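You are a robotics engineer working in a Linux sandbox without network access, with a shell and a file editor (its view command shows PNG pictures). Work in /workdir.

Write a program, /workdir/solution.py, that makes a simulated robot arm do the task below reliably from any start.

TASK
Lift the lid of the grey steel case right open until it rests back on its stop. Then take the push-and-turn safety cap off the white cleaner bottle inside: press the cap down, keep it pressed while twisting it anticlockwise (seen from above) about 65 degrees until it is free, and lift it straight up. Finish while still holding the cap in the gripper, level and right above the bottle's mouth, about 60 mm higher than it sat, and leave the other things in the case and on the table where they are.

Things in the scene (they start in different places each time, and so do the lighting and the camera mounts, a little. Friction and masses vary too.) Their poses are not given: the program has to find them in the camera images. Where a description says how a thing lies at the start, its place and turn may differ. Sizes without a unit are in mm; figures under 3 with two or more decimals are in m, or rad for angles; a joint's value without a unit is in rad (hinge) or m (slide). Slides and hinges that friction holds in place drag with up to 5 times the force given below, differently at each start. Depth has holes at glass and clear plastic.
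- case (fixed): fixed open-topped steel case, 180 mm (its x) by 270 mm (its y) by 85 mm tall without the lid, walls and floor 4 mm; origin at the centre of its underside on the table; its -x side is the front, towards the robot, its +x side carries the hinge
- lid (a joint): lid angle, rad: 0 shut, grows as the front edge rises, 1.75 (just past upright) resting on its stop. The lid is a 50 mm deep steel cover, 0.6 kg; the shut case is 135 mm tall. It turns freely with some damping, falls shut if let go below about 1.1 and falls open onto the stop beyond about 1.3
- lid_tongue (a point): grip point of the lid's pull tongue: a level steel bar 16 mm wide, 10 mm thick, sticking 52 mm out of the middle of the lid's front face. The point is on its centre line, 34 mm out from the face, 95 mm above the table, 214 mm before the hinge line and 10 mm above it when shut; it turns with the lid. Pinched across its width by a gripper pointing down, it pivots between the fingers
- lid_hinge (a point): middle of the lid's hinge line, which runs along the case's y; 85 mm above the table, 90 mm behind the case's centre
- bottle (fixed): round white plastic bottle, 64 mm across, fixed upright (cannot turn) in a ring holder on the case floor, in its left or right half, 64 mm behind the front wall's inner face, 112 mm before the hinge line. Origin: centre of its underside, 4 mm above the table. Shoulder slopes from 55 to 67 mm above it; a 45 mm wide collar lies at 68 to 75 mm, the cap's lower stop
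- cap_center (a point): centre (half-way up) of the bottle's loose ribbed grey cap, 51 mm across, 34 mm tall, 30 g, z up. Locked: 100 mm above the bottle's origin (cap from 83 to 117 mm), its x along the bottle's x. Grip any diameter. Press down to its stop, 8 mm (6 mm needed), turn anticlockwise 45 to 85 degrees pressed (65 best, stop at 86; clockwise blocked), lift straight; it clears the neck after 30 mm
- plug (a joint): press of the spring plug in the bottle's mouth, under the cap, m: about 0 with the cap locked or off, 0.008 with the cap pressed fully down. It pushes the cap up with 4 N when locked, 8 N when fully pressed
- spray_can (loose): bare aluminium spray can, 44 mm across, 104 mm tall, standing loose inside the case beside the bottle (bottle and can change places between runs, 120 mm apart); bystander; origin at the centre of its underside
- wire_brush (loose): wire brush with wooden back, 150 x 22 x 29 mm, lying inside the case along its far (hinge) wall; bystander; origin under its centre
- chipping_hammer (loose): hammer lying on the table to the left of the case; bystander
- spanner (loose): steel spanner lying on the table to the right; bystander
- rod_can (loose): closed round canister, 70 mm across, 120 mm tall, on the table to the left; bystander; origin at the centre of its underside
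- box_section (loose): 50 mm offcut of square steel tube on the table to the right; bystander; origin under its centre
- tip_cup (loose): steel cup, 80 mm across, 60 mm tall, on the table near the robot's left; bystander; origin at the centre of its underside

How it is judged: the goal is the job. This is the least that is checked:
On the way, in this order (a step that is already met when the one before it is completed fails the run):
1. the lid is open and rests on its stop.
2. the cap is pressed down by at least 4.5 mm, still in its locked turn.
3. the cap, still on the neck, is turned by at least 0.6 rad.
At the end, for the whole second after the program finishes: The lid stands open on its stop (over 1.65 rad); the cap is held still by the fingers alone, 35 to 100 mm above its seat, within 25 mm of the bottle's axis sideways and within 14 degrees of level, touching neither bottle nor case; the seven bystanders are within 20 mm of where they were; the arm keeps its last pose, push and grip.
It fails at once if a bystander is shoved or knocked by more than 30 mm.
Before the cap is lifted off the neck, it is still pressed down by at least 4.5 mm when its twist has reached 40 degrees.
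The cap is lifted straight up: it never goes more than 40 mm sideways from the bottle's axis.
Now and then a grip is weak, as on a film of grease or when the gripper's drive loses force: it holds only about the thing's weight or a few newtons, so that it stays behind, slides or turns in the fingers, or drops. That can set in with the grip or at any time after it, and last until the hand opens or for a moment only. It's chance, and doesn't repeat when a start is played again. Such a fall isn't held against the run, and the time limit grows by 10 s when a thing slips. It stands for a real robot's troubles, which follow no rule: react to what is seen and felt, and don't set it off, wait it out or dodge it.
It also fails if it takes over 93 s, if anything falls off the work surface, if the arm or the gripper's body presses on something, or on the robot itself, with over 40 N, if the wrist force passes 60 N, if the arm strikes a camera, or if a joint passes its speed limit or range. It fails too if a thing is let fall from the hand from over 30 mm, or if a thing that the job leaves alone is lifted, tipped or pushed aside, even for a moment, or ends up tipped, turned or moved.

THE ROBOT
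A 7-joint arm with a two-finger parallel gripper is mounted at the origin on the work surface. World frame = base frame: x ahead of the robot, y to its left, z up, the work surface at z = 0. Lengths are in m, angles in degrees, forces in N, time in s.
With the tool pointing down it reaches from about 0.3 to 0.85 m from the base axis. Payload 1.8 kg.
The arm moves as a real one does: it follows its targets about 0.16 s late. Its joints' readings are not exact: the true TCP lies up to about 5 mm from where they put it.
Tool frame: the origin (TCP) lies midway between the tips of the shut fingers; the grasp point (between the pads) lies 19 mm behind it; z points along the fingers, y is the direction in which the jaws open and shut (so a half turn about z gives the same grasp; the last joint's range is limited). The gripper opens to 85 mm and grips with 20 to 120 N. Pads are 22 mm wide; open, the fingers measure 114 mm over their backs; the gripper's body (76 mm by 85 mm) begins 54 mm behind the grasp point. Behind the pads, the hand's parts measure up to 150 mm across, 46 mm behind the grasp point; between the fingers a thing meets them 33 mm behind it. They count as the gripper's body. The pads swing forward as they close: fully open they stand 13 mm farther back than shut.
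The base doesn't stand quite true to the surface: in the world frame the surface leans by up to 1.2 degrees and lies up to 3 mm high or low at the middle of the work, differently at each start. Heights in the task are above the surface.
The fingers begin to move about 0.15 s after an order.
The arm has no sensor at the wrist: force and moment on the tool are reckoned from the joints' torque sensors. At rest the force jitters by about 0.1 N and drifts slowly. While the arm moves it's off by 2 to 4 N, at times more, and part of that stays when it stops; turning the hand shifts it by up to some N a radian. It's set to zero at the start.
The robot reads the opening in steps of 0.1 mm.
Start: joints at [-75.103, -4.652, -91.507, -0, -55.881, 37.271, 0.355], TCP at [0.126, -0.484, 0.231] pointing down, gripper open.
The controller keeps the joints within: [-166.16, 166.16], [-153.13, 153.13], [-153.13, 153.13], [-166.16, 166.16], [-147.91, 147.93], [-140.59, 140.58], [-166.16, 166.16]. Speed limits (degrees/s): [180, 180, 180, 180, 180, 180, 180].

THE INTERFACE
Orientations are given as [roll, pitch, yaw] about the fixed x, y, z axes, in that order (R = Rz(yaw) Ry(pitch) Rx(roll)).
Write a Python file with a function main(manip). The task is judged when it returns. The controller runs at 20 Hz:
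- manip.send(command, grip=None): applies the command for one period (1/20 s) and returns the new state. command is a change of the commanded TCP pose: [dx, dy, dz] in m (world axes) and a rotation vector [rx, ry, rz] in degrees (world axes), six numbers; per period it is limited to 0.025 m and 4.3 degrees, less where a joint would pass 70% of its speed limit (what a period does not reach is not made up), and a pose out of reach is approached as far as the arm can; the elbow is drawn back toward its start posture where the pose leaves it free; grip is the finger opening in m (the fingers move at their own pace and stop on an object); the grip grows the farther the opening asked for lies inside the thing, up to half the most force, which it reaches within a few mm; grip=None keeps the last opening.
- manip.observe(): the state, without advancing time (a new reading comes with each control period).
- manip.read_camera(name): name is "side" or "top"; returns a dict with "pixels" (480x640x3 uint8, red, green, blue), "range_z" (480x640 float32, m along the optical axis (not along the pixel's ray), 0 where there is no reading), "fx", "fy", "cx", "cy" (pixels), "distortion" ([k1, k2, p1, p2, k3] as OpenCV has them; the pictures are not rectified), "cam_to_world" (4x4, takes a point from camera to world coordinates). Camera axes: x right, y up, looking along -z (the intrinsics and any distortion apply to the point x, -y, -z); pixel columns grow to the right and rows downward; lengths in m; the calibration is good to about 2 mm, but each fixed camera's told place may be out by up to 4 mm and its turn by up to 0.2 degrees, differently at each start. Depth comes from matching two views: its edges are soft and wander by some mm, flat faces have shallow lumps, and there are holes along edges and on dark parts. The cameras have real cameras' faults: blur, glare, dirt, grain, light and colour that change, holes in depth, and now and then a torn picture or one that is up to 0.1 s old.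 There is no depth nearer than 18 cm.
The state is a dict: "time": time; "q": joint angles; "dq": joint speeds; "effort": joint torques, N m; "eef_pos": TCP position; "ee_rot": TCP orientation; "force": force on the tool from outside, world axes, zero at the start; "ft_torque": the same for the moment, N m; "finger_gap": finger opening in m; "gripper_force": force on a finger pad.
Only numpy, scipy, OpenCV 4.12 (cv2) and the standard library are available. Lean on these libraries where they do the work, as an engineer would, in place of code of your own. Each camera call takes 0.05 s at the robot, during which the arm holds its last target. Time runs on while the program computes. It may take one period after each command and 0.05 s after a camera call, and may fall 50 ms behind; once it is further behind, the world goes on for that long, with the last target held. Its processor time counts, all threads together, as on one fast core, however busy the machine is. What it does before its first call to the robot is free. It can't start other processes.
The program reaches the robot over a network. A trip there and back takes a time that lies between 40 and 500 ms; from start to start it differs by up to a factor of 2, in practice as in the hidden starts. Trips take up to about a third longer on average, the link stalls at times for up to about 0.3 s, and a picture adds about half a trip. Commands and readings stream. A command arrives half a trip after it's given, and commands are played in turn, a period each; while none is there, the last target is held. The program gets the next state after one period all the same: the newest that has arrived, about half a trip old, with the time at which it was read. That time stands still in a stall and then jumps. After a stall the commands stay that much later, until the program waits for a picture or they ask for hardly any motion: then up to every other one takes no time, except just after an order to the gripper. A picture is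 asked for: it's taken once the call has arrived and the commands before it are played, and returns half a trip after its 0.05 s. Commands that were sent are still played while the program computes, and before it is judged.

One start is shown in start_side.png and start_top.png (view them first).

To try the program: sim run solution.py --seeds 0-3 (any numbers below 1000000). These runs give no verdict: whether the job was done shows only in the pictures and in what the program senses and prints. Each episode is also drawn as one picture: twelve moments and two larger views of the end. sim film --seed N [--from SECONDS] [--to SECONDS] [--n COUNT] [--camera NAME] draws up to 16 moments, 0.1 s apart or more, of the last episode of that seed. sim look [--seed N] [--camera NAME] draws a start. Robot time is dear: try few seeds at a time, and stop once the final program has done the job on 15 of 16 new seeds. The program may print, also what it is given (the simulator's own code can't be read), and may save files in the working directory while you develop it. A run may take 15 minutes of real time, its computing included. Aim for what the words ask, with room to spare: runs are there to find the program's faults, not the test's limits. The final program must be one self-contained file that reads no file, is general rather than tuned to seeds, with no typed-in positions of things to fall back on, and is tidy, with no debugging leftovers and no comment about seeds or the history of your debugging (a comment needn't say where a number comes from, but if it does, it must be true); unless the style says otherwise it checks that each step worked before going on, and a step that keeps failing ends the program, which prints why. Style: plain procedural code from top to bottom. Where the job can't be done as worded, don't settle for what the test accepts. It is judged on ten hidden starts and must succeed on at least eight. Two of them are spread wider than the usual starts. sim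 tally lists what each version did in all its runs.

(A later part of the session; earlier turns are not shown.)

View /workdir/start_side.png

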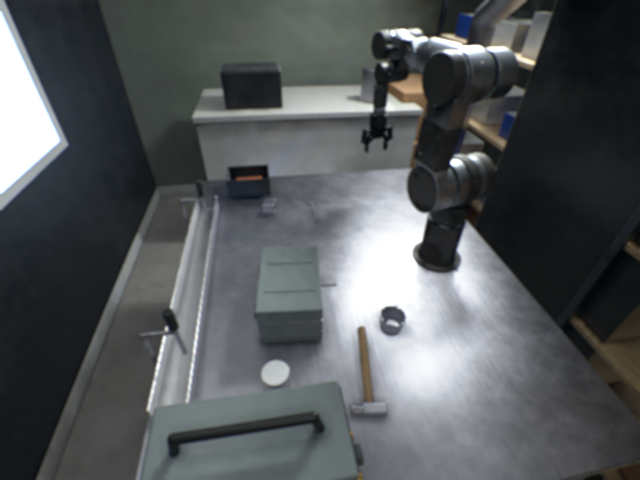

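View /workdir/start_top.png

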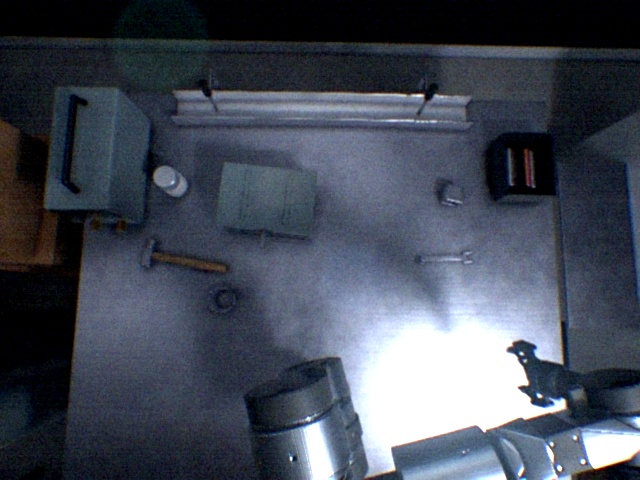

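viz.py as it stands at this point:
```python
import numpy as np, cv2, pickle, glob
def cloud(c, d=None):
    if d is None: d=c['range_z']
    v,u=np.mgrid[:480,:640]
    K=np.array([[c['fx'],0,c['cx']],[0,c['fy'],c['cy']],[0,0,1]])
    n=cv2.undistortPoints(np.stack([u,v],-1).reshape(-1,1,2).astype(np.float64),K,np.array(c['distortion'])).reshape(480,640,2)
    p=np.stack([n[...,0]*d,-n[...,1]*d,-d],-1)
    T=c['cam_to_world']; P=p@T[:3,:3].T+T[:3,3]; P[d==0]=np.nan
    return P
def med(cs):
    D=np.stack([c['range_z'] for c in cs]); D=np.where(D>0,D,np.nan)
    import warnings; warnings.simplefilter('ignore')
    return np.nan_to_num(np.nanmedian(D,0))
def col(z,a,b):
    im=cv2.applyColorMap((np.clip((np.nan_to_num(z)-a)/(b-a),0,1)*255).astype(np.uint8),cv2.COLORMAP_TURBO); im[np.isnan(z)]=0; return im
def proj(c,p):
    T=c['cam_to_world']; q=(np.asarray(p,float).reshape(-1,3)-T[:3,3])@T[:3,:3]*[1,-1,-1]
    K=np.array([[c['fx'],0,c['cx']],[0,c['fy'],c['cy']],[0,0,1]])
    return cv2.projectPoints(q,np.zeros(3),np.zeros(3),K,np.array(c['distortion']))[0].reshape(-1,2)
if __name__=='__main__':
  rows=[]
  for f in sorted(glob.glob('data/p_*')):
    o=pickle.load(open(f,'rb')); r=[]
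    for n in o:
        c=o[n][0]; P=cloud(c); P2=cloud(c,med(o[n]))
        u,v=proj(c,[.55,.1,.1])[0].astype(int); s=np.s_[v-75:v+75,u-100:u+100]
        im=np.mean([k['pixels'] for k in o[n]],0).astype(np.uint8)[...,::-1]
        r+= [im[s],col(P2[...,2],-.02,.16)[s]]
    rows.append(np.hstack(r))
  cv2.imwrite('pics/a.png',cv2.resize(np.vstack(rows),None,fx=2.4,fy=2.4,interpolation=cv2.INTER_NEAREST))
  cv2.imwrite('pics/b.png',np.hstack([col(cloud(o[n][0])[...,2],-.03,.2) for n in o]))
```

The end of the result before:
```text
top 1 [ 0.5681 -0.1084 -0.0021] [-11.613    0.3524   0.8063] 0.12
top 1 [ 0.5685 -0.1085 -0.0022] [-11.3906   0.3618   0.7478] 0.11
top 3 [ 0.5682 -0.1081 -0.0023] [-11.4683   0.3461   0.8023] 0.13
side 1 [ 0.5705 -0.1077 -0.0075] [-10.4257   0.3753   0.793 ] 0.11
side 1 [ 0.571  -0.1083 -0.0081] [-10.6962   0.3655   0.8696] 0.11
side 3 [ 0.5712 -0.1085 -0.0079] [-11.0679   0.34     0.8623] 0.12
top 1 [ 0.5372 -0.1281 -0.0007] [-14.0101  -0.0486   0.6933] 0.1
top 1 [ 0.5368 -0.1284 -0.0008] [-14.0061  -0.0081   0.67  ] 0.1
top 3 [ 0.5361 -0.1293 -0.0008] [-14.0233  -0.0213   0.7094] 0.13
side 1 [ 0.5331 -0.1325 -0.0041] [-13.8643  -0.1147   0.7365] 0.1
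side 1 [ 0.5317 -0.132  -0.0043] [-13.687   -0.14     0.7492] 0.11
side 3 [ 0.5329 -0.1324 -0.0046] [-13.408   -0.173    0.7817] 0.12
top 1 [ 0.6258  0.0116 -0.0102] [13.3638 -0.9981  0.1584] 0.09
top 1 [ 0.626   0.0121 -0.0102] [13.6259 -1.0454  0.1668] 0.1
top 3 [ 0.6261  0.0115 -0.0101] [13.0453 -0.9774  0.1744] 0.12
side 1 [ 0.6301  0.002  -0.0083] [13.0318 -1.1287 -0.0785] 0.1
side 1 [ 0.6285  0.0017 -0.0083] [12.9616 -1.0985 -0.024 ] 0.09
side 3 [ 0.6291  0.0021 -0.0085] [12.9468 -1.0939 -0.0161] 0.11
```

```bash
cd /workdir; cat > e1_body.py <<'E'
import pickle
LOG=[]; A={}
np.set_printoptions(precision=4,suppress=True,linewidth=200)
def rot(s): return Rotation.from_euler('xyz',s['ee_rot'],degrees=True)
def step(m,pos=None,R=None,grip=None):
    pos=A['p'] if pos is None else pos; R=A['R'] if R is None else R
    s=m.send(np.r_[pos-A['p'],(R*A['R'].inv()).as_rotvec(degrees=True)],grip)
    A['p']=np.array(pos);A['R']=R;A['s']=s
    LOG.append(dict(s,cp=A['p'],cR=R.as_matrix(),tag=A['tag'])); return s
def hold(m,t,grip=None):
    for i in range(round(t/DT)): s=step(m,grip=grip if i==0 else None)
    return s
def move(m,pos,R=None,v=.25,grip=None):
    p0,R0=A['p'],A['R']; R=R0 if R is None else R
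    rv=(R*R0.inv()).as_rotvec(); d=np.linalg.norm(pos-p0)
    n=int(max(1.6*d/v,1.6*np.linalg.norm(rv)/.9,.4)/DT)+1
    for i in range(1,n+1):
        u=(1-np.cos(np.pi*i/n))/2; step(m,p0+u*(pos-p0),Rotation.from_rotvec(u*rv)*R0,grip)
def main(m):
  try: run(m)
  finally: pickle.dump((LOG,{k:v for k,v in A.items() if k in('o','X','img')}),open('data/e1_%d.pkl'%(A['o'][0]*1e4),'wb'))
def run(m):
    a=fit_case(*look(m,'top')); b=fit_case(*look(m,'side')); c=(a+b)/2
    o=c[:3]; X=surface_axes(c[4:],c[3]); A['o']=o;A['X']=X
    s=m.observe(); A.update(p=s['eef_pos'],R=rot(s),tag='go')
    W=lambda *p:o+X@np.array(p)
    D=Rotation.from_matrix(X@np.diag([1,-1,-1]))
    move(m,W(-.06,0,.22),D,grip=0); 
    def rep(t):
        s=A['s'];print(t,round(s['time'],2),'loc',(s['eef_pos']-o)@X,'err',(s['eef_pos']-A['p'])@X,(rot(s)*A['R'].inv()).as_rotvec(degrees=True),'F',s['force']@X,s['finger_gap'],s['gripper_force'],s['q'].round())
    hold(m,.6);rep('above')
    move(m,W(-.06,0,.155));hold(m,.8);rep('near');A['tag']='touch'
    f0=A['s']['force']
    for i in range(100):
        s=step(m,A['p']-X[:,2]*.0005)
        if (s['force']-f0)[2]>8:break
    hold(m,.8);rep('touch'); dz=((A['s']['eef_pos']-o)@X)[2]-.135; ce=A['p']-A['s']['eef_pos']
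    move(m,A['p']+X[:,2]*.03);hold(m,.5);rep('up');e=A['p']-A['s']['eef_pos']
    A['tag']='totongue'
    move(m,W(-.124,0,.16)+e,grip=.05);move(m,W(-.124,0,.095-.018+dz)+e,v=.12);hold(m,.8);rep('at');f0=A['s']['force']
    A['tag']='close'
    hold(m,1.2,.015);rep('closed')
    A['tag']='centre'
    for i in range(30):
        f=(A['s']['force']-f0)@X; step(m,A['p']+X[:,1]*np.clip(f[1]*2e-5,-5e-4,5e-4))
    rep('centred')
    A['tag']='arc'
    arc=lambda t:np.array([-.214*np.cos(t)+.01*np.sin(t),0,.214*np.sin(t)+.01*np.cos(t)])
    T=1.7*(1-np.cos(np.linspace(0,np.pi,140)))/2
    for t0,t1 in zip(T,T[1:]):
        f=(A['s']['force']-f0)@X; r=arc(t1)/.214
        adm=np.clip(f@r*2e-5,-5e-4,5e-4)*r+np.array([0,np.clip(f[1]*2e-5,-5e-4,5e-4),0])
        step(m,A['p']+X@(arc(t1)-arc(t0)+adm))
    hold(m,.6);rep('open');A['tag']='rel'
    hold(m,1,.05);rep('rel')
    move(m,A['p']+[0,0,.06]);
    move(m,W(-.08,-.3,.33));hold(m,.5)
    A['img']={n:[m.read_camera(n) for i in range(3)] for n in('top','side')}
E
cat base.py e1_body.py > e1.py; sim run e1.py --seeds 0-1; ls pics data
```

```text
seed 0: ran (29.82 s, 0.15 s of it while the program computed)
  peaks (forces smoothed over 0.04 s; joint_speed as a share of its limit): {'wrist_N': 21.53, 'joint_speed': 0.19}
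  printed:
    above 5.15 loc [-0.06   -0.0017  0.223 ] err [ 0.     -0.0017  0.003 ] [-0.1841 -0.4077 -0.0296] F [-5.0223 -2.8206 -1.2022] 0.0 0.0 [-14.  -6. -94.   1. -56.  36.  -1.]
    near 6.4 loc [-0.0598 -0.0015  0.158 ] err [ 0.0002 -0.0015  0.003 ] [-0.1851 -0.4127  0.0022] F [-3.9051 -1.7189 -1.1919] 0.0 0.0 [-14.  -4. -99.   1. -53.  31.  -1.]
    touch 9.45 loc [-0.0596 -0.0014  0.1398] err [ 0.0004 -0.0014  0.0073] [-0.1673 -0.4009 -0.0026] F [-9.3665 -2.1776 20.9754] 0.0 10.49944796366617 [ -14.   -3. -101.    1.  -52.   30.   -1.]
    up 10.4 loc [-0.0602 -0.001   0.1643] err [-0.0002 -0.001   0.0018] [-0.1435 -0.3597  0.0246] F [-3.7997 -2.4832 -0.6589] 0.0 0.0 [-14.  -4. -99.   1. -54.  31.  -1.]
    at 12.7 loc [-0.1235 -0.0004  0.0832] err [ 0.0003 -0.0014  0.0032] [-0.1822 -0.4445 -0.0106] F [-4.6784 -1.5465 -0.5327] 0.05 0.0 [ -14.  -11. -114.    1.  -54.   23.   -0.]
    closed 13.9 loc [-0.1236  0.0025  0.0832] err [0.0002 0.0015 0.0032] [ 0.039  -0.4667  0.025 ] F [-5.7751  8.4407  3.0631] 0.0155 25.215570330619812 [ -14.  -11. -114.    1.  -54.   23.   -0.]
    centred 15.4 loc [-0.1236  0.0026  0.0831] err [ 0.0002 -0.0012  0.0031] [-0.116  -0.4209 -0.0436] F [-6.7727 -1.0887  5.4068] 0.0155 25.617839097976685 [ -14.  -11. -114.    1.  -54.   23.   -0.]
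    open 22.93 loc [0.1291 0.0023 0.2878] err [ 0.0013 -0.0033  0.0013] [-0.1552 -0.4511 -0.0771] F [-5.2462  3.626   0.5537] 0.0155 31.108957529067993 [-14.  24. -56.   1. -45.  55.  -0.]
    rel 23.95 loc [0.1288 0.0039 0.2902] err [ 0.001  -0.0017  0.0037] [-0.2271 -0.513  -0.0134] F [-4.458  -2.2655 -1.5793] 0.05 0.0 [-14.  24. -56.   1. -45.  55.   0.]
seed 1: ran (30.57 s, 0.17 s of it while the program computed)
  peaks (forces smoothed over 0.04 s; joint_speed as a share of its limit): {'wrist_N': 16.11, 'joint_speed': 0.18}
  printed:
    above 5.83 loc [-0.0605 -0.0066  0.2294] err [-0.0005 -0.0066  0.0094] [ 0.182  -1.1249 -0.0085] F [1.1733 3.8996 0.7522] 0.0 0.0 [ -1.   7. -81.   0. -51.  41. -14.]
    near 7.08 loc [-0.0601 -0.0063  0.1644] err [-0.0001 -0.0063  0.0094] [ 0.2133 -1.1539  0.0006] F [3.4371 4.7304 0.3775] 0.0 0.0 [ -1.   9. -87.   0. -49.  35. -14.]
    touch 10.43 loc [-0.0602 -0.0064  0.1426] err [-0.0002 -0.0064  0.0131] [ 0.1944 -1.1383  0.0101] F [-1.2481  6.3801 16.6743] 0.0 7.872351142577827 [ -1.  10. -88.   0. -48.  34. -14.]
    up 11.39 loc [-0.0608 -0.0063  0.1677] err [-0.0008 -0.0063  0.0082] [ 0.1964 -1.0571  0.013 ] F [ 2.5102  3.5515 -0.3457] 0.0 0.0 [ -1.   9. -86.   0. -49.  36. -14.]
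    at 13.69 loc [-0.1235 -0.0005  0.086 ] err [-0.0003 -0.0068  0.0096] [ 0.1457 -1.161   0.0077] F [2.3112 4.5968 0.8394] 0.05 0.0 [  -2.    3. -102.    0.  -49.   26.  -15.]
    closed 14.88 loc [-0.1235 -0.0004  0.0858] err [-0.0003 -0.0067  0.0094] [ 0.1724 -1.1485 -0.0183] F [1.5258 3.937  3.1503] 0.0155 25.352016985416412 [  -2.    3. -102.    0.  -49.   26.  -15.]
    centred 16.39 loc [-0.1235 -0.0004  0.0858] err [-0.0003 -0.006   0.0094] [ 0.1867 -1.136   0.0363] F [0.7918 2.5333 3.4507] 0.0155 25.409105122089386 [  -2.    3. -102.    0.  -49.   26.  -15.]
    open 23.93 loc [0.1283 0.0001 0.292 ] err [-0.0007 -0.0071  0.0086] [ 0.1468 -1.0365 -0.0362] F [ 1.6494  1.8299 -1.5841] 0.0155 29.225631952285767 [  3.  39. -39.   0. -37.  65. -10.]
    rel 24.94 loc [0.129  0.0027 0.2929] err [ 0.0001 -0.0045  0.0094] [ 0.294  -1.1384  0.099 ] F [ 2.6852  4.5401 -0.0036] 0.05 0.0 [  3.  39. -39.   0. -36.  66. -10.]
seed 0 drawn, picture: /workdir/pics/film_5_0.png
seed 1 drawn, picture: /workdir/pics/film_5_1.png
2 run
data:
e1_5351.pkl
e1_6274.pkl
p_279988.pkl
p_290133.pkl
p_295228.pkl

pics:
a.png
b.png
film_5_0.png
film_5_1.png
```

View /workdir/pics/film_5_0.png

```bash
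cd /workdir; cat > plot.py <<'E'
import numpy as np,cv2,pickle,sys
from scipy.spatial.transform import Rotation
def plot(f,t0=0,t1=999,W=1500):
    L,A=pickle.load(open(f,'rb')); L=[l for l in L if t0<=l['time']<=t1]; X=A['X'];o=A['o']
    t=np.array([l['time'] for l in L]); g=lambda k:np.array([l[k] for l in L])
    ch=[('F xyz',g('force')@X),('M xyz',g('ft_torque')@X),('pos-cmd mm',(g('eef_pos')-g('cp'))@X*1e3),('gripF, gap mm',np.c_[g('gripper_force'),g('finger_gap')*1e3]),('pos mm',(g('eef_pos')-o)@X*1e3)]
    ims=[]
    for n,y in ch:
        H=230;im=np.full((H,W,3),255,np.uint8); a,b=y.min(),y.max()+1e-6
        if n.startswith('pos-'): a,b=max(a,-12),min(b,12)
        xs=(t-t[0])/(t[-1]-t[0])*(W-60)+55; Y=lambda v:H-10-(v-a)/(b-a)*(H-20)
        st=10**np.floor(np.log10((b-a)/2)); st*=2 if (b-a)/st>10 else 1
        for v in np.arange(np.ceil(a/st)*st,b,st):
            cv2.line(im,(50,int(Y(v))),(W,int(Y(v))),(220,)*3);cv2.putText(im,'%.3g'%round(v,6),(0,int(Y(v))+4),0,.4,(0,0,0))
        for i in range(len(L)):
            if i==0 or L[i]['tag']!=L[i-1]['tag']:
                cv2.line(im,(int(xs[i]),0),(int(xs[i]),H),(170,)*3)
                if n[0]=='M':cv2.putText(im,'%s %.1f'%(L[i]['tag'][:8],t[i]),(int(xs[i]),30+12*(i%7)),0,.4,(0,0,0))
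        for k in range(y.shape[1]): cv2.polylines(im,[np.c_[xs,Y(y[:,k])].astype(np.int32)],False,[(0,0,255),(0,150,0),(255,0,0)][k],1,cv2.LINE_AA)
        cv2.putText(im,n,(60,14),0,.5,(0,0,0)); ims.append(im)
    return np.vstack(ims)
if __name__=='__main__':
    cv2.imwrite('pics/a.png',plot(sys.argv[1],*map(float,sys.argv[2:])))
E
python plot.py data/e1_5351.pkl
cat > t2.py <<'E'
from viz import *
rows=[]
for f in sorted(glob.glob('data/e1_*')):
    L,A=pickle.load(open(f,'rb')); r=[]
    for n,cs in A['img'].items():
        c=cs[0];P=(cloud(c,med(cs))-A['o'])@A['X']
        u,v=proj(c,A['o']+[0,0,.12])[0].astype(int); s=np.s_[v-75:v+75,u-80:u+80]
        r+=[c['pixels'][s][...,::-1],col(P[...,2],0,.14)[s]]
    rows.append(np.hstack(r))
cv2.imwrite('pics/b.png',cv2.resize(np.vstack(rows),None,fx=3,fy=3,interpolation=cv2.INTER_NEAREST))
E
python t2.py
```

View /workdir/pics/a.png

View /workdir/pics/b.png

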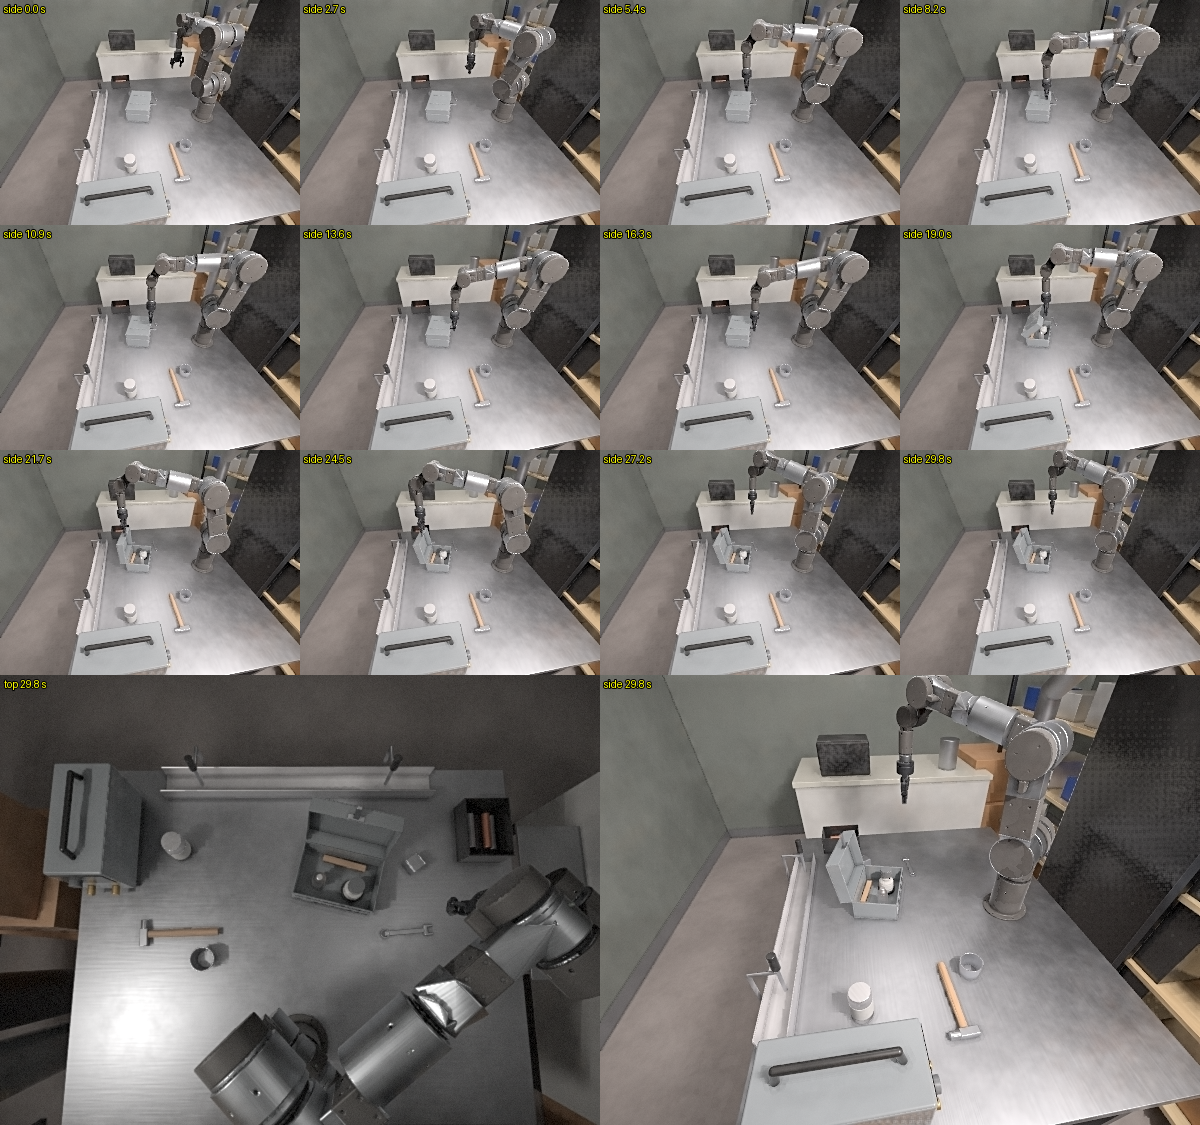

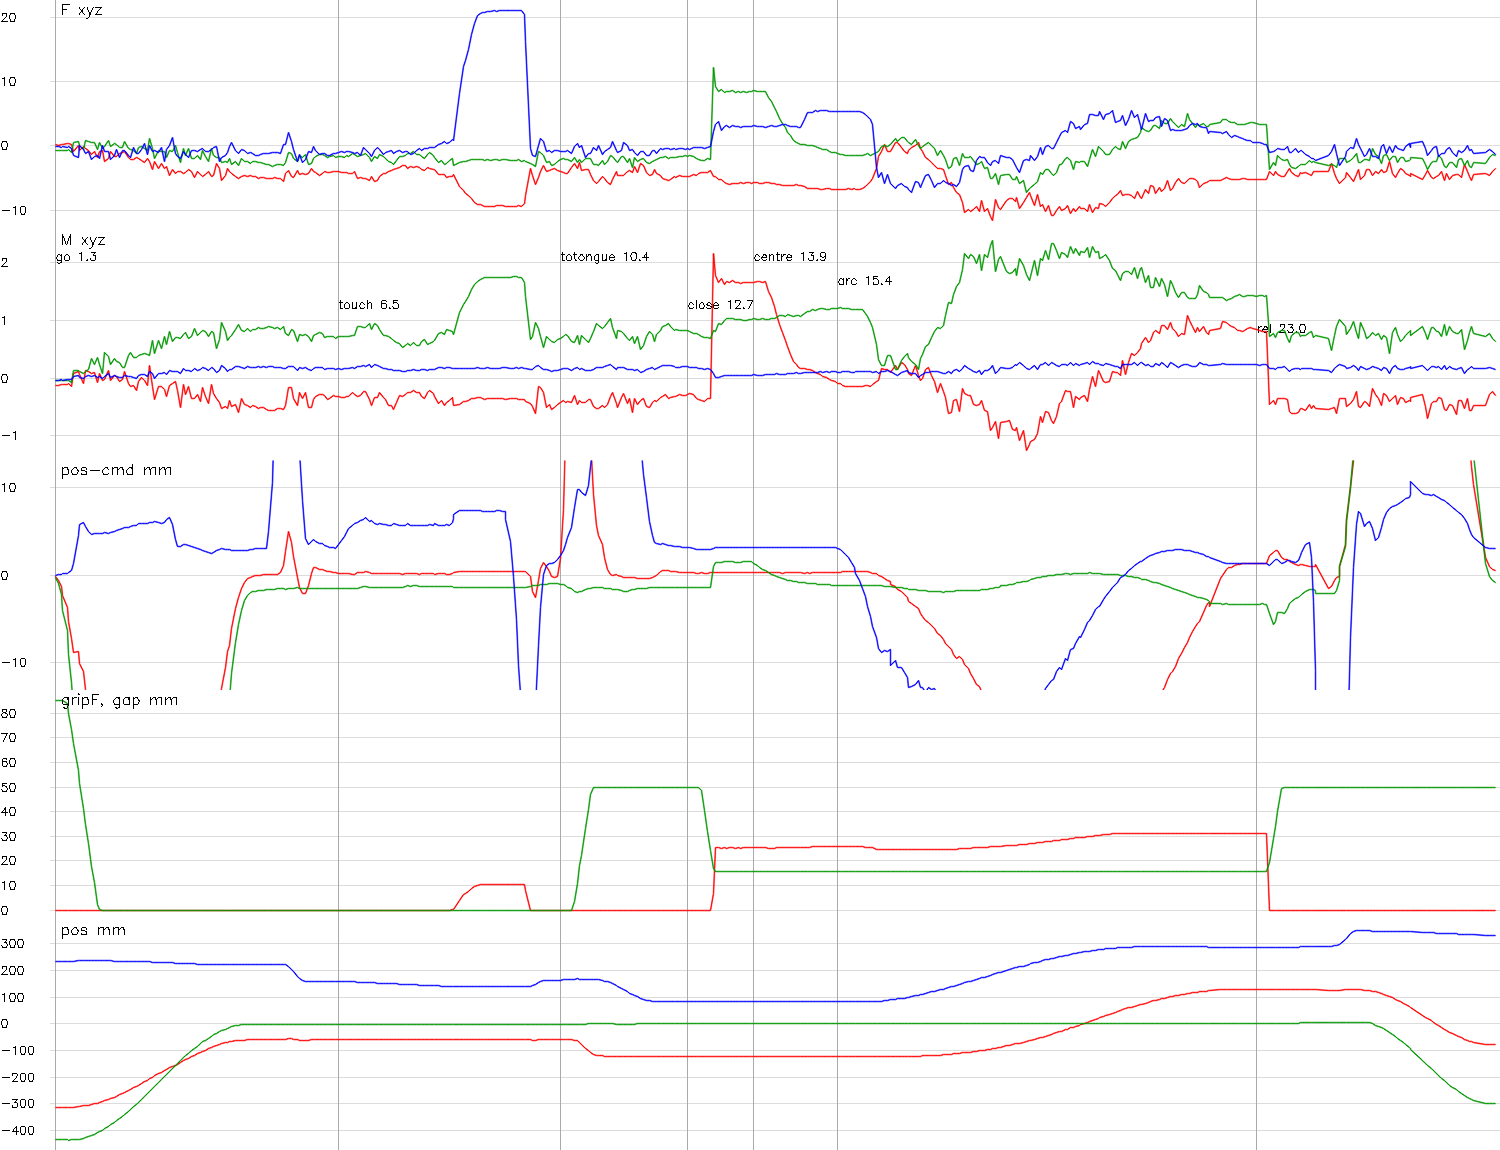

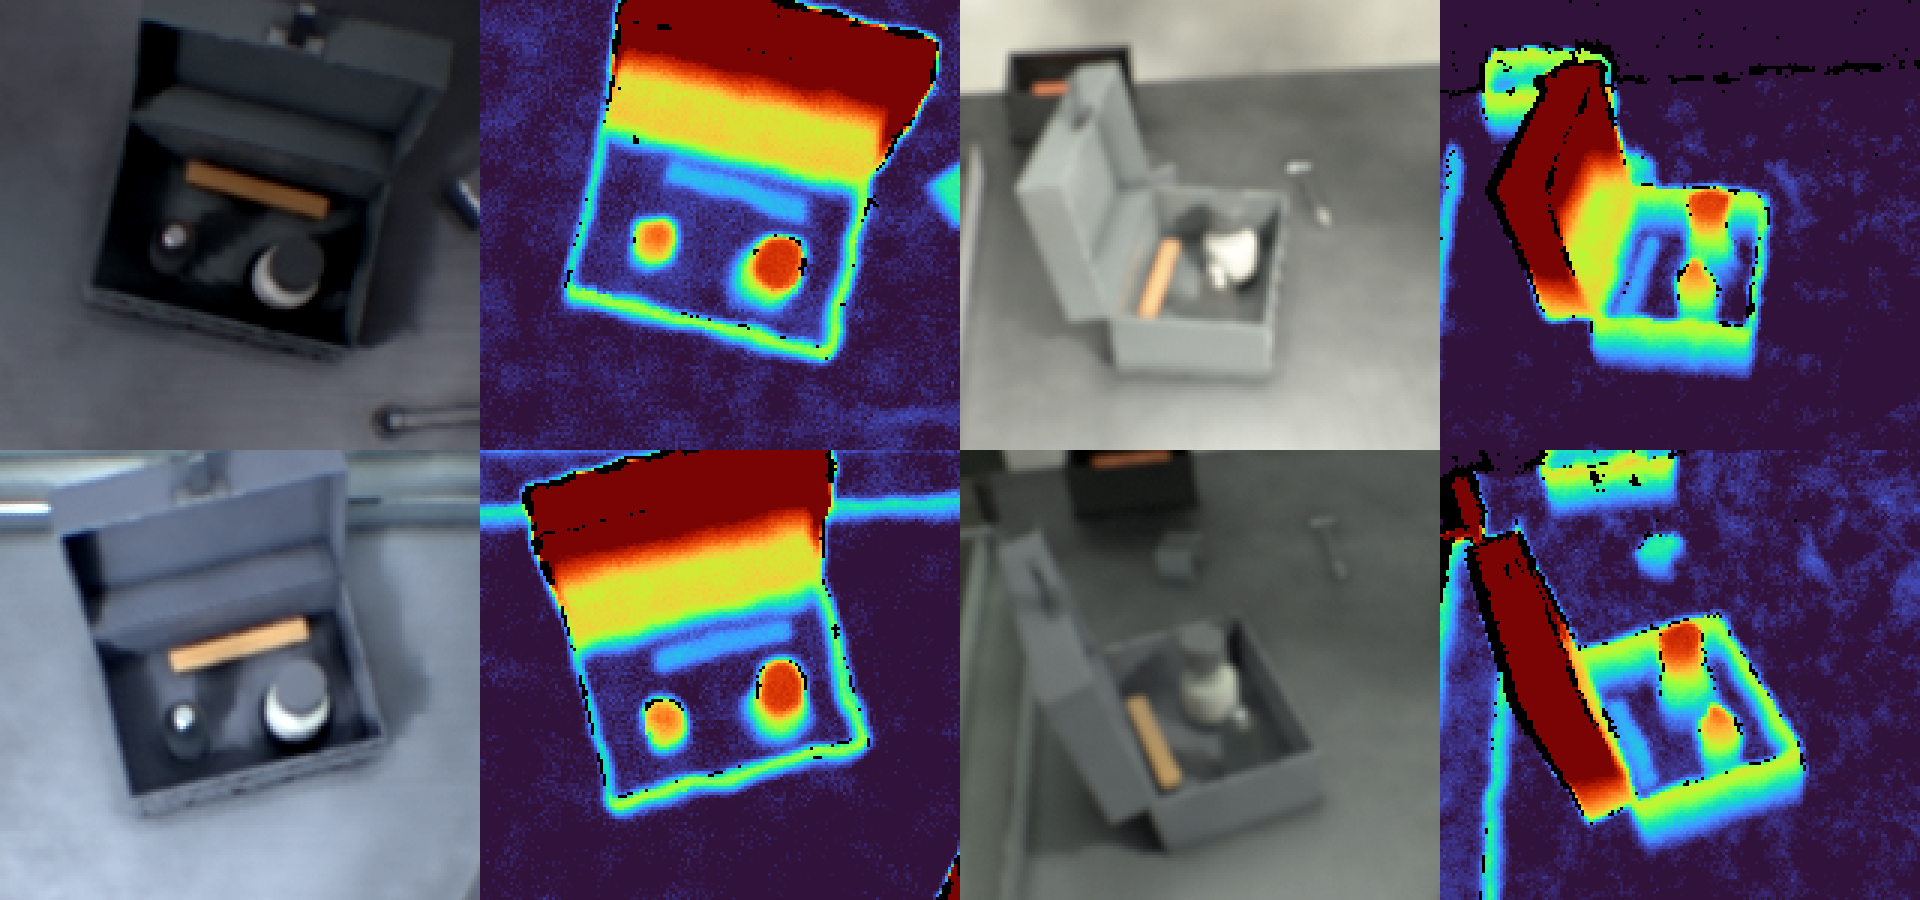

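```bash
cd /workdir; cat > solution.py <<'E'
"""Open the steel case, then take the push-and-turn cap off the bottle inside it.

Both depth cameras locate the case and the cap; touch removes the few millimetres by
which cameras and arm disagree. Units are m, rad, N and s. A frame is (origin, axes).
The case frame has its origin under the case's centre, x towards the hinge and z up.
"""
import cv2
import numpy as np
from scipy import ndimage
from scipy.optimize import least_squares
from scipy.spatial.transform import Rotation

DT = 0.05
CAMERAS = ("top", "side")
TRIES = 4

CASE_HALF = np.array([0.090, 0.135])
CASE_TOP = 0.135
HINGE = np.array([0.090, 0.0, 0.085])
LID_LENGTH = 0.180
LID_DEPTH = 0.050
LID_STOP = 1.75
TONGUE_REACH = 0.214
TONGUE_RISE = 0.010
TONGUE_WIDTH = 0.016
BOTTLE_X = HINGE[0] - 0.112
CAP_WIDTH = 0.051
CAP_BOTTOM = 0.087
CAP_TOP = 0.121
CAP_TWIST = np.radians(65)
CAP_TWIST_STOP = np.radians(86)
CAP_LIFT = 0.060

PAD_SETBACK = 0.019      # from the TCP back to the middle of the pads
CAP_GRIP_Z = 0.087       # TCP height that lays the pads along the whole cap
TRANSIT_Z = 0.34         # above the open lid and its tongue
FULLY_OPEN = 0.085
YIELD = 2.2e-5           # m the target gives way per period and newton
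PRESS_FORCE = 18.0       # the plug takes 8 N of this, the cap's stop the rest

arm = {}                 # the commanded pose and the newest state


class StepFailed(Exception):
    """A step that cannot be completed; it ends the program."""


# ---------------------------------------------------------------- seeing

def look(manip, name):
    """World points (480 x 640 x 3, NaN in holes) from the median of three pictures, and the camera's place."""
    shots = [manip.read_camera(name) for _ in range(3)]
    cam = shots[0]
    depth = np.array([shot["range_z"] for shot in shots])
    depth = np.sort(np.where(depth > 0, depth, np.nan), axis=0)
    count = np.isfinite(depth).sum(axis=0)
    middle = np.array([np.maximum(count - 1, 0) // 2, count // 2])
    depth = np.take_along_axis(depth, middle, axis=0).mean(axis=0)
    matrix = np.array([[cam["fx"], 0, cam["cx"]], [0, cam["fy"], cam["cy"]], [0, 0, 1]])
    x, y = cv2.initInverseRectificationMap(matrix, np.array(cam["distortion"], float), None,
                                           np.eye(3), depth.shape[::-1], cv2.CV_32FC1)
    pose = np.array(cam["cam_to_world"])
    return np.dstack([x * depth, -y * depth, -depth]) @ pose[:3, :3].T + pose[:3, 3], pose[:3, 3]


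def to_frame(frame, points):
    return (points - frame[0]) @ frame[1]


def to_world(frame, point):
    return frame[0] + frame[1] @ point


def surface_axes(slope, yaw):
    """Axes that stand on a surface of the given slope (dz/dx, dz/dy), turned by yaw."""
    z = np.array([-slope[0], -slope[1], 1.0])
    z /= np.linalg.norm(z)
    y = np.cross(z, [np.cos(yaw), np.sin(yaw), 0])
    y /= np.linalg.norm(y)
    return np.column_stack([np.cross(y, z), y, z])


def fit_surface(points):
    """The work surface as (a, b, c) in z = a x + b y + c."""
    p = points[::4, ::4].reshape(-1, 3)
    p = p[(p[:, 0] > 0.2) & (p[:, 0] < 0.85) & (abs(p[:, 1]) < 0.45) & (abs(p[:, 2]) < 0.03)]
    terms = np.c_[p[:, :2], np.ones(len(p))]
    keep = np.ones(len(p), bool)
    for band in (0.015, 0.008, 0.005, 0.004):
        plane = np.linalg.lstsq(terms[keep], p[keep, 2], rcond=None)[0]
        keep = abs(terms @ plane - p[:, 2]) < band
    return plane


def planar(points, pose):
    """2D points in the frame with pose (x, y, yaw)."""
    c, s = np.cos(pose[2]), np.sin(pose[2])
    return (points - pose[:2]) @ np.array([[c, -s], [s, c]])


def fit_case(points, eye):
    """The shut case as (x, y, z, yaw, slope x, slope y) in one camera's view, or None."""
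    plane = fit_surface(points)
    table = np.array([0, 0, plane[2]]), surface_axes(plane[:2], 0)
    p = to_frame(table, points)
    valid = np.isfinite(p[..., 2])

    # The lid is the patch of the right height and size.
    mask = ndimage.binary_closing(abs(p[..., 2] - CASE_TOP) < 0.008)
    labels, _ = ndimage.label(ndimage.binary_opening(mask, iterations=2))
    lid, least = None, 0.03
    for label in np.flatnonzero(np.bincount(labels.ravel()) > 800)[1:]:
        patch = labels == label
        centre, size, angle = cv2.minAreaRect(p[patch & valid][:, :2].astype(np.float32))
        if size[0] > size[1]:
            size, angle = size[::-1], angle - 90
        misfit = abs(np.array(size) - 2 * CASE_HALF).max()
        if misfit < least:
            lid, least = ndimage.binary_fill_holes(patch), misfit
            guess = np.array([*centre, np.radians((angle + 90) % 180 - 90)])
    if lid is None:
        return None

    # Refine on the lid's outline and on the walls that face the camera, less the tongue.
    rim = p[lid & ~ndimage.binary_erosion(lid) & valid][:, :2]
    low = p[(p[..., 2] > 0.03) & (p[..., 2] < 0.12)][:, :2]
    local = planar(low, guess)
    eye = planar(to_frame(table, eye)[:2], guess)
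    facing = np.zeros(len(low), bool)
    for k in (0, 1):
        if abs(eye[k]) > CASE_HALF[k] + 0.1:
            facing |= ((abs(local[:, k] - np.sign(eye[k]) * CASE_HALF[k]) < 0.015)
                       & (abs(local[:, 1 - k]) < CASE_HALF[1 - k] - 0.015))
    walls = low[facing & (abs(local[:, 1]) > 0.02)]

    def residuals(v):
        rim_out, wall_out = ((abs(planar(q, v)) - CASE_HALF).max(axis=1) for q in (rim, walls))
        return np.r_[rim_out - v[3], 0.5 * wall_out]

    x, y, yaw, _ = least_squares(residuals, [*guess, 0], loss="soft_l1", f_scale=0.001).x
    return np.r_[to_world(table, [x, y, 0]), yaw, plane[:2]]


def find_case(manip):
    """The case frame, and the same frame as each camera sees it."""
    fits = {}
    for name in CAMERAS:
        for _ in range(3):
            fit = fit_case(*look(manip, name))
            if fit is not None:
                fits[name] = fit
                break
    if not fits:
        raise StepFailed("neither camera shows the shut case")
    mean = np.mean(list(fits.values()), axis=0)
    frames = [(f[:3], surface_axes(f[4:], f[3])) for f in [mean] + [fits.get(n, mean) for n in CAMERAS]]
    return frames[0], dict(zip(CAMERAS, frames[1:]))


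def scan(manip, views, name):
    """One camera's points about the case, in the case frame."""
    p = to_frame(views[name], look(manip, name)[0].reshape(-1, 3))
    return p[(abs(p[:, 0]) < 0.22) & (abs(p[:, 1]) < 0.15) & (p[:, 2] > 0.02) & (p[:, 2] < 0.33)]


def lid_axes(angle):
    """Unit vectors from the hinge to the lid's front, and out of its top, in the case frame."""
    c, s = np.cos(angle), np.sin(angle)
    return np.array([-c, 0, s]), np.array([s, 0, c])


def lid_angle(points):
    """The angle at which the lid's top plate and front face pass through most points."""
    p = points[abs(points[:, 1]) < CASE_HALF[1] - 0.015] - HINGE
    angles = np.arange(0, LID_STOP + 0.15, 0.02)
    scores = []
    for angle in angles:
        along, out = (p @ axis for axis in lid_axes(angle))
        plate = (abs(out - LID_DEPTH + 0.002) < 0.006) & (along > 0.02) & (along < LID_LENGTH)
        face = (abs(along - LID_LENGTH) < 0.006) & (out > 0) & (out < LID_DEPTH)
        scores.append(np.count_nonzero(plate | face))
    if max(scores) < 300:
        raise StepFailed("the cameras do not show the lid")
    return angles[np.argmax(scores)]


def seated_cap(points):
    """Case-frame (x, y) of the cap on the bottle, or None. The spray can is lower and ends in a point."""
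    p = points[(abs(points[:, 2] - CAP_TOP) < 0.008) & (abs(points[:, 0] - BOTTLE_X) < 0.04)]
    p = max(p[p[:, 1] > 0], p[p[:, 1] < 0], key=len)[:, :2]
    if len(p) < 60:
        return None
    p = p[np.linalg.norm(p - np.median(p, axis=0), axis=1) < 0.7 * CAP_WIDTH]
    low, high = np.percentile(p, [3, 97], axis=0)
    return (low + high) / 2 if (high - low).min() > 0.6 * CAP_WIDTH else None


# ---------------------------------------------------------------- moving

def step(manip, pos=None, rot=None, grip=None):
    """Command one period. Returns whether a new state came back."""
    pos = arm["pos"] if pos is None else pos
    rot = arm["rot"] if rot is None else rot
    state = manip.send(np.r_[pos - arm["pos"], (rot * arm["rot"].inv()).as_rotvec(degrees=True)], grip)
    fresh = state["time"] > arm["state"]["time"]
    arm.update(pos=pos, rot=rot, state=state)
    return fresh


def felt(name):
    return np.array(arm["state"][name])


def hand_rotation():
    return Rotation.from_euler("xyz", felt("ee_rot"), degrees=True)


def adopt_pose():
    """Count further commands from where the arm, at rest and touching nothing, really is."""
    arm.update(pos=felt("eef_pos"), rot=hand_rotation())


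def settle(manip):
    """Hold the target until the arm and the fingers have caught up and stand still."""
    recent = []
    for _ in range(50):
        if step(manip):
            recent.append(np.r_[felt("eef_pos"), felt("finger_gap"), 0.001 * felt("q")[-1]])
            if len(recent) >= 8 and np.ptp(recent[-4:], axis=0).max() < 0.00025:
                break


def glide(manip, pos, rot=None, speed=0.35, grip=None):
    """A smooth straight move with the given top speed."""
    pos0, rot0 = arm["pos"], arm["rot"]
    turn = np.zeros(3) if rot is None else (rot * rot0.inv()).as_rotvec()
    duration = np.pi / 2 * max(np.linalg.norm(pos - pos0) / speed, np.linalg.norm(turn) / 1.3, 0.15)
    for phase in np.linspace(0, np.pi, int(duration / DT) + 2)[1:]:
        share = (1 - np.cos(phase)) / 2
        step(manip, pos0 + share * (pos - pos0), Rotation.from_rotvec(share * turn) * rot0, grip)
        grip = None


def go_to(manip, pos, rot, grip=None):
    """A move through free space that ends on the pose as the arm reads it."""
    glide(manip, pos, rot, grip=grip)
    settle(manip)
    adopt_pose()
    if np.linalg.norm(pos - arm["pos"]) > 0.03:
        raise StepFailed("the arm cannot reach %s" % np.round(pos, 3))
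    glide(manip, pos, rot)


def pointing_down(case, yaw=0.0):
    """Hand orientation square to the table; at yaw 0 the jaws close along the case's y."""
    return Rotation.from_matrix(case[1]) * Rotation.from_euler("xz", [np.pi, yaw])


def give_way(zero, *directions):
    """This period's shift of the target that eases the outside force along the directions."""
    force = felt("force") - zero
    return sum(np.clip(YIELD * force @ d, -0.0005, 0.0005) * d for d in directions)


def push(manip, direction, distance, speed, limit, zero):
    """Advance until a force over the limit resists, also at rest. Returns False if the distance ran out first."""
    start, fresh = arm["pos"], True
    while True:
        at_end = (arm["pos"] - start) @ direction >= distance
        if at_end or (zero - felt("force")) @ direction > limit:
            settle(manip)
            if (zero - felt("force")) @ direction > limit:
                return True
            if at_end:
                return False
        fresh = step(manip, arm["pos"] + fresh * speed * DT * direction)


def lower_open_hand(manip, case, pos):
    """Bring the open fingers down around a thing. Returns False if they land on something."""
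    start = arm["pos"]
    steps = int(np.linalg.norm(pos - start) / (0.04 * DT)) + 1
    for share in np.linspace(0, 1, steps + 1)[1:]:
        while not step(manip, start + share * (pos - start)):
            pass
        if felt("gripper_force") > 3:
            break
    else:
        settle(manip)
    if felt("gripper_force") > 3:
        glide(manip, start)
        return False
    return True


def close_on(manip, width, squeeze):
    """Close on a fixed thing, letting it centre the hand between the jaws. Returns whether it is held."""
    zero, jaws = felt("force"), arm["rot"].apply([0, 1, 0])
    for opening in np.arange(min(felt("finger_gap"), width + 0.016), width - squeeze, -0.001):
        step(manip, arm["pos"] + give_way(zero, jaws), grip=opening)
    step(manip, grip=width - squeeze)
    for count in range(60):
        step(manip, arm["pos"] + give_way(zero, jaws))
        if count >= 10 and felt("gripper_force") > 10 and abs((felt("force") - zero) @ jaws) < 1.5:
            break
    return holding(width)


def holding(width):
    return felt("gripper_force") > 2 and abs(felt("finger_gap") - width) < 0.004


def open_hand(manip, opening):
    step(manip, grip=opening)
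    for _ in range(40):
        step(manip)
        if felt("finger_gap") > opening - 0.003:
            return
    raise StepFailed("the fingers do not open")


def step_aside(manip, case):
    """Take the arm out of both cameras' view of the case."""
    bearing = np.arctan2(case[0][1], case[0][0]) - np.radians(35)
    glide(manip, np.r_[arm["pos"][:2], TRANSIT_Z])
    glide(manip, np.array([0.48 * np.cos(bearing), 0.48 * np.sin(bearing), TRANSIT_Z]), pointing_down(case))
    settle(manip)
    adopt_pose()


# ---------------------------------------------------------------- the lid

def touch_lid(manip, case):
    """Feel for the top of the shut lid. Returns the case frame with its height put right."""
    up = case[1][:, 2]
    go_to(manip, to_world(case, [-0.06, 0, CASE_TOP + 0.05]), pointing_down(case), grip=0.0)
    glide(manip, to_world(case, [-0.06, 0, CASE_TOP + 0.02]))
    settle(manip)
    if not push(manip, -up, 0.04, 0.010, 5.0, felt("force")):
        raise StepFailed("no lid is felt where the cameras show it")
    error = to_frame(case, felt("eef_pos"))[2] - CASE_TOP
    glide(manip, arm["pos"] + 0.03 * up)
    return case[0] + error * up, case[1]


def tongue_grip(angle):
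    """Case-frame TCP position that has the tongue between the pads."""
    along, out = lid_axes(angle)
    return HINGE + TONGUE_REACH * along + TONGUE_RISE * out - [0, 0, PAD_SETBACK]


def swing_lid(manip, case, angle, zero):
    """Carry the pinched tongue from the angle over to the stop, or until the grip is lost."""
    axes, end = case[1], LID_STOP - 0.07
    phases = np.linspace(0, np.pi, int(max(end - angle, 0.4) / 0.3 / DT))
    angles = angle + (end - angle) * (1 - np.cos(phases)) / 2
    for before, after in zip(angles, angles[1:]):
        ahead = axes @ (tongue_grip(after) - tongue_grip(before))
        step(manip, arm["pos"] + ahead + give_way(zero, axes @ lid_axes(after)[0], axes[:, 1]))
        if not holding(TONGUE_WIDTH) or np.linalg.norm(felt("force") - zero) > 30:
            print("the swing of the lid was broken off at %.2f rad" % after)
            return
    settle(manip)
    push(manip, axes @ lid_axes(LID_STOP)[1], 0.025, 0.012, 4.0, felt("force"))


def open_lid(manip, case, views):
    """Open the lid onto its stop. Returns the case frame, centred on the tongue, and scans of the open case."""
    angle = 0.0
    for _ in range(TRIES):
        go_to(manip, to_world(case, tongue_grip(angle) + [0, 0, 0.06]), pointing_down(case), grip=0.05)
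        if lower_open_hand(manip, case, to_world(case, tongue_grip(angle))):
            zero = felt("force")
            if close_on(manip, TONGUE_WIDTH, 0.0015):
                case = to_world(case, [0, to_frame(case, felt("eef_pos"))[1], 0]), case[1]
                swing_lid(manip, case, angle, zero)
            open_hand(manip, 0.05)
            glide(manip, arm["pos"] + case[1] @ [-0.03, 0, 0.045])
        step_aside(manip, case)
        scans = {name: scan(manip, views, name) for name in CAMERAS}
        angle = lid_angle(np.vstack(list(scans.values())))
        if angle > LID_STOP - 0.09:
            return case, scans
        print("the lid is at %.2f rad, not on its stop" % angle)
        if angle < 0.1:
            angle = 0.0
        glide(manip, to_world(case, np.r_[tongue_grip(angle)[:2], TRANSIT_Z]))
    raise StepFailed("the lid is not on its stop after %d tries" % TRIES)


# ---------------------------------------------------------------- the cap

def find_cap(manip, views, scans):
    """Case-frame (x, y) of the seated cap, from the top camera if it shows it."""
    for _ in range(3):
        for name in CAMERAS:
            centre = seated_cap(scans[name])
            if centre is not None:
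                return centre
        scans = {name: scan(manip, views, name) for name in CAMERAS}
    raise StepFailed("no cap is seen sitting on the bottle")


def grip_cap(manip, case, centre, yaw, squeeze):
    """Grip the seated cap. Returns its centre as felt and the force reading before contact, or None."""
    go_to(manip, to_world(case, [*centre, CAP_TOP + 0.015]), pointing_down(case, yaw), grip=FULLY_OPEN)
    if not lower_open_hand(manip, case, to_world(case, [*centre, CAP_GRIP_Z])):
        return None
    zero = felt("force")
    if not close_on(manip, CAP_WIDTH, squeeze):
        return None
    return to_frame(case, felt("eef_pos"))[:2], zero


def let_go_of_cap(manip, case):
    open_hand(manip, FULLY_OPEN)
    here = to_frame(case, arm["pos"])
    glide(manip, to_world(case, [*here[:2], max(here[2], CAP_TOP + 0.015)]))


def press_cap(manip, case, zero):
    """Press the cap onto its lower stop. Returns False if the fingers slid down it instead."""
    up, start = case[1][:, 2], felt("eef_pos")
    stopped = push(manip, -up, 0.016, 0.006, PRESS_FORCE - 5, zero)
    travel = (start - felt("eef_pos")) @ up
    print("pressed the cap %.1f mm with %.0f N" % (1000 * travel, (felt("force") - zero) @ up))
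    return stopped and 0.006 < travel < 0.012


def twist_cap(manip, case, angle, zero):
    """Turn the pressed cap. Returns how far it turned and why that ended: 'done', 'slip' or 'stop'."""
    x, y, up = case[1].T
    rot0, hand0, pos0, moment0 = arm["rot"], hand_rotation(), felt("eef_pos"), felt("ft_torque")
    asked = turned = 0.0
    fresh, waited = True, 0
    while waited < 10:
        asked += fresh * np.clip(angle - asked, -0.4 * DT, 0.4 * DT)
        waited += fresh and abs(angle - asked) < 1e-6
        shift = give_way(zero, x, y) + 0.5 * give_way(zero + PRESS_FORCE * up, up)
        fresh = step(manip, arm["pos"] + fresh * shift, Rotation.from_rotvec(asked * up) * rot0)
        pressed = (felt("force") - zero) @ up > 10 and (pos0 - felt("eef_pos")) @ up < 0.003
        if not pressed or not holding(CAP_WIDTH):
            return turned, "slip"
        turned = (hand_rotation() * hand0.inv()).as_rotvec() @ up
        if angle > 0 and (moment0 - felt("ft_torque")) @ up > 0.7:
            return turned, "stop"
    return turned, "done"


def main(manip):
    arm["state"] = manip.observe()
    adopt_pose()
    try:
        case, views = find_case(manip)
        case = touch_lid(manip, case)
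        case, scans = open_lid(manip, case, views)
        centre = find_cap(manip, views, scans)
        print(centre, seated_cap(scans['side']), lid_angle(np.vstack(list(scans.values()))))
        yaw = np.radians(25) - np.arctan2(case[1][1, 0], case[1][0, 0])
        glide(manip, to_world(case, [*centre, TRANSIT_Z]), pointing_down(case, yaw - np.pi / 2))
        centre, zero = grip_cap(manip, case, centre, yaw - np.pi / 2, 0.001)
        print(centre)
        let_go_of_cap(manip, case)
        centre, zero = grip_cap(manip, case, centre, yaw, 0.005)
        print(centre, felt('finger_gap'))
        print(press_cap(manip, case, zero))
        print(twist_cap(manip, case, CAP_TWIST, zero))
        up = case[1][:, 2]
        print(push(manip, up, CAP_GRIP_Z + 0.006 - to_frame(case, arm["pos"])[2], 0.012, 8, zero))
        glide(manip, arm["pos"] + up * (CAP_LIFT - 0.006), speed=0.05)
        settle(manip)
        scan(manip, views, "side")
    except StepFailed as reason:
        print("stopped:", reason)
E
cat > wrap.py <<'E'

import pickle, sys, os
_main=main; _LOG=[]; _A={'img':[]}
_fc=find_case
def find_case(m):
    r=_fc(m); _A['o'],_A['X']=r[0]; _A['views']=r[1]; return r
_SKIP=('step','send','settle','glide','push','go_to')
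class _M:
    def __init__(s,m): s.m=m
    def observe(s): return s.m.observe()
    def read_camera(s,n):
        c=s.m.read_camera(n); _A['img'].append((n,c)); return c
    def send(s,c,grip=None):
        f=sys._getframe(1)
        while f.f_code.co_name in _SKIP: f=f.f_back
        tag=f.f_code.co_name
        if 'FAULT' in globals(): c,grip=FAULT(tag,c,grip)
        st=s.m.send(c,grip); _LOG.append(dict(st,cp=arm['pos']+c[:3],tag=tag)); return st
def main(m):
    try: _main(_M(m))
    finally:
        n='data/r_%d.pkl'%(_A['o'][0]*1e4); print(n,'case',_A['o'].round(3),np.degrees(np.arctan2(_A['X'][1,0],_A['X'][0,0])).round(1))
        pickle.dump((_LOG,_A),open(n,'wb'))
E
cat solution.py wrap.py > dev.py; sim run dev.py --seeds 2
```

```text
seed 2: ran (55.49 s, 0.3 s of it while the program computed)
  peaks (forces smoothed over 0.04 s; joint_speed as a share of its limit): {'wrist_N': 25.63, 'joint_speed': 0.58}
  printed:
    [-0.02479476 -0.05780564] [-0.02224829 -0.05215998] 1.74
    [-0.02566498 -0.05814882]
    [-0.02428238 -0.05876523] 0.049125
    pressed the cap 4.8 mm with 19 N
    False
    (np.float64(1.1350556704695285), 'done')
    False
    data/r_5694.pkl case [ 0.569 -0.108 -0.005] -11.2
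seed 2 drawn, picture: /workdir/pics/film_6_2.png
1 run
```

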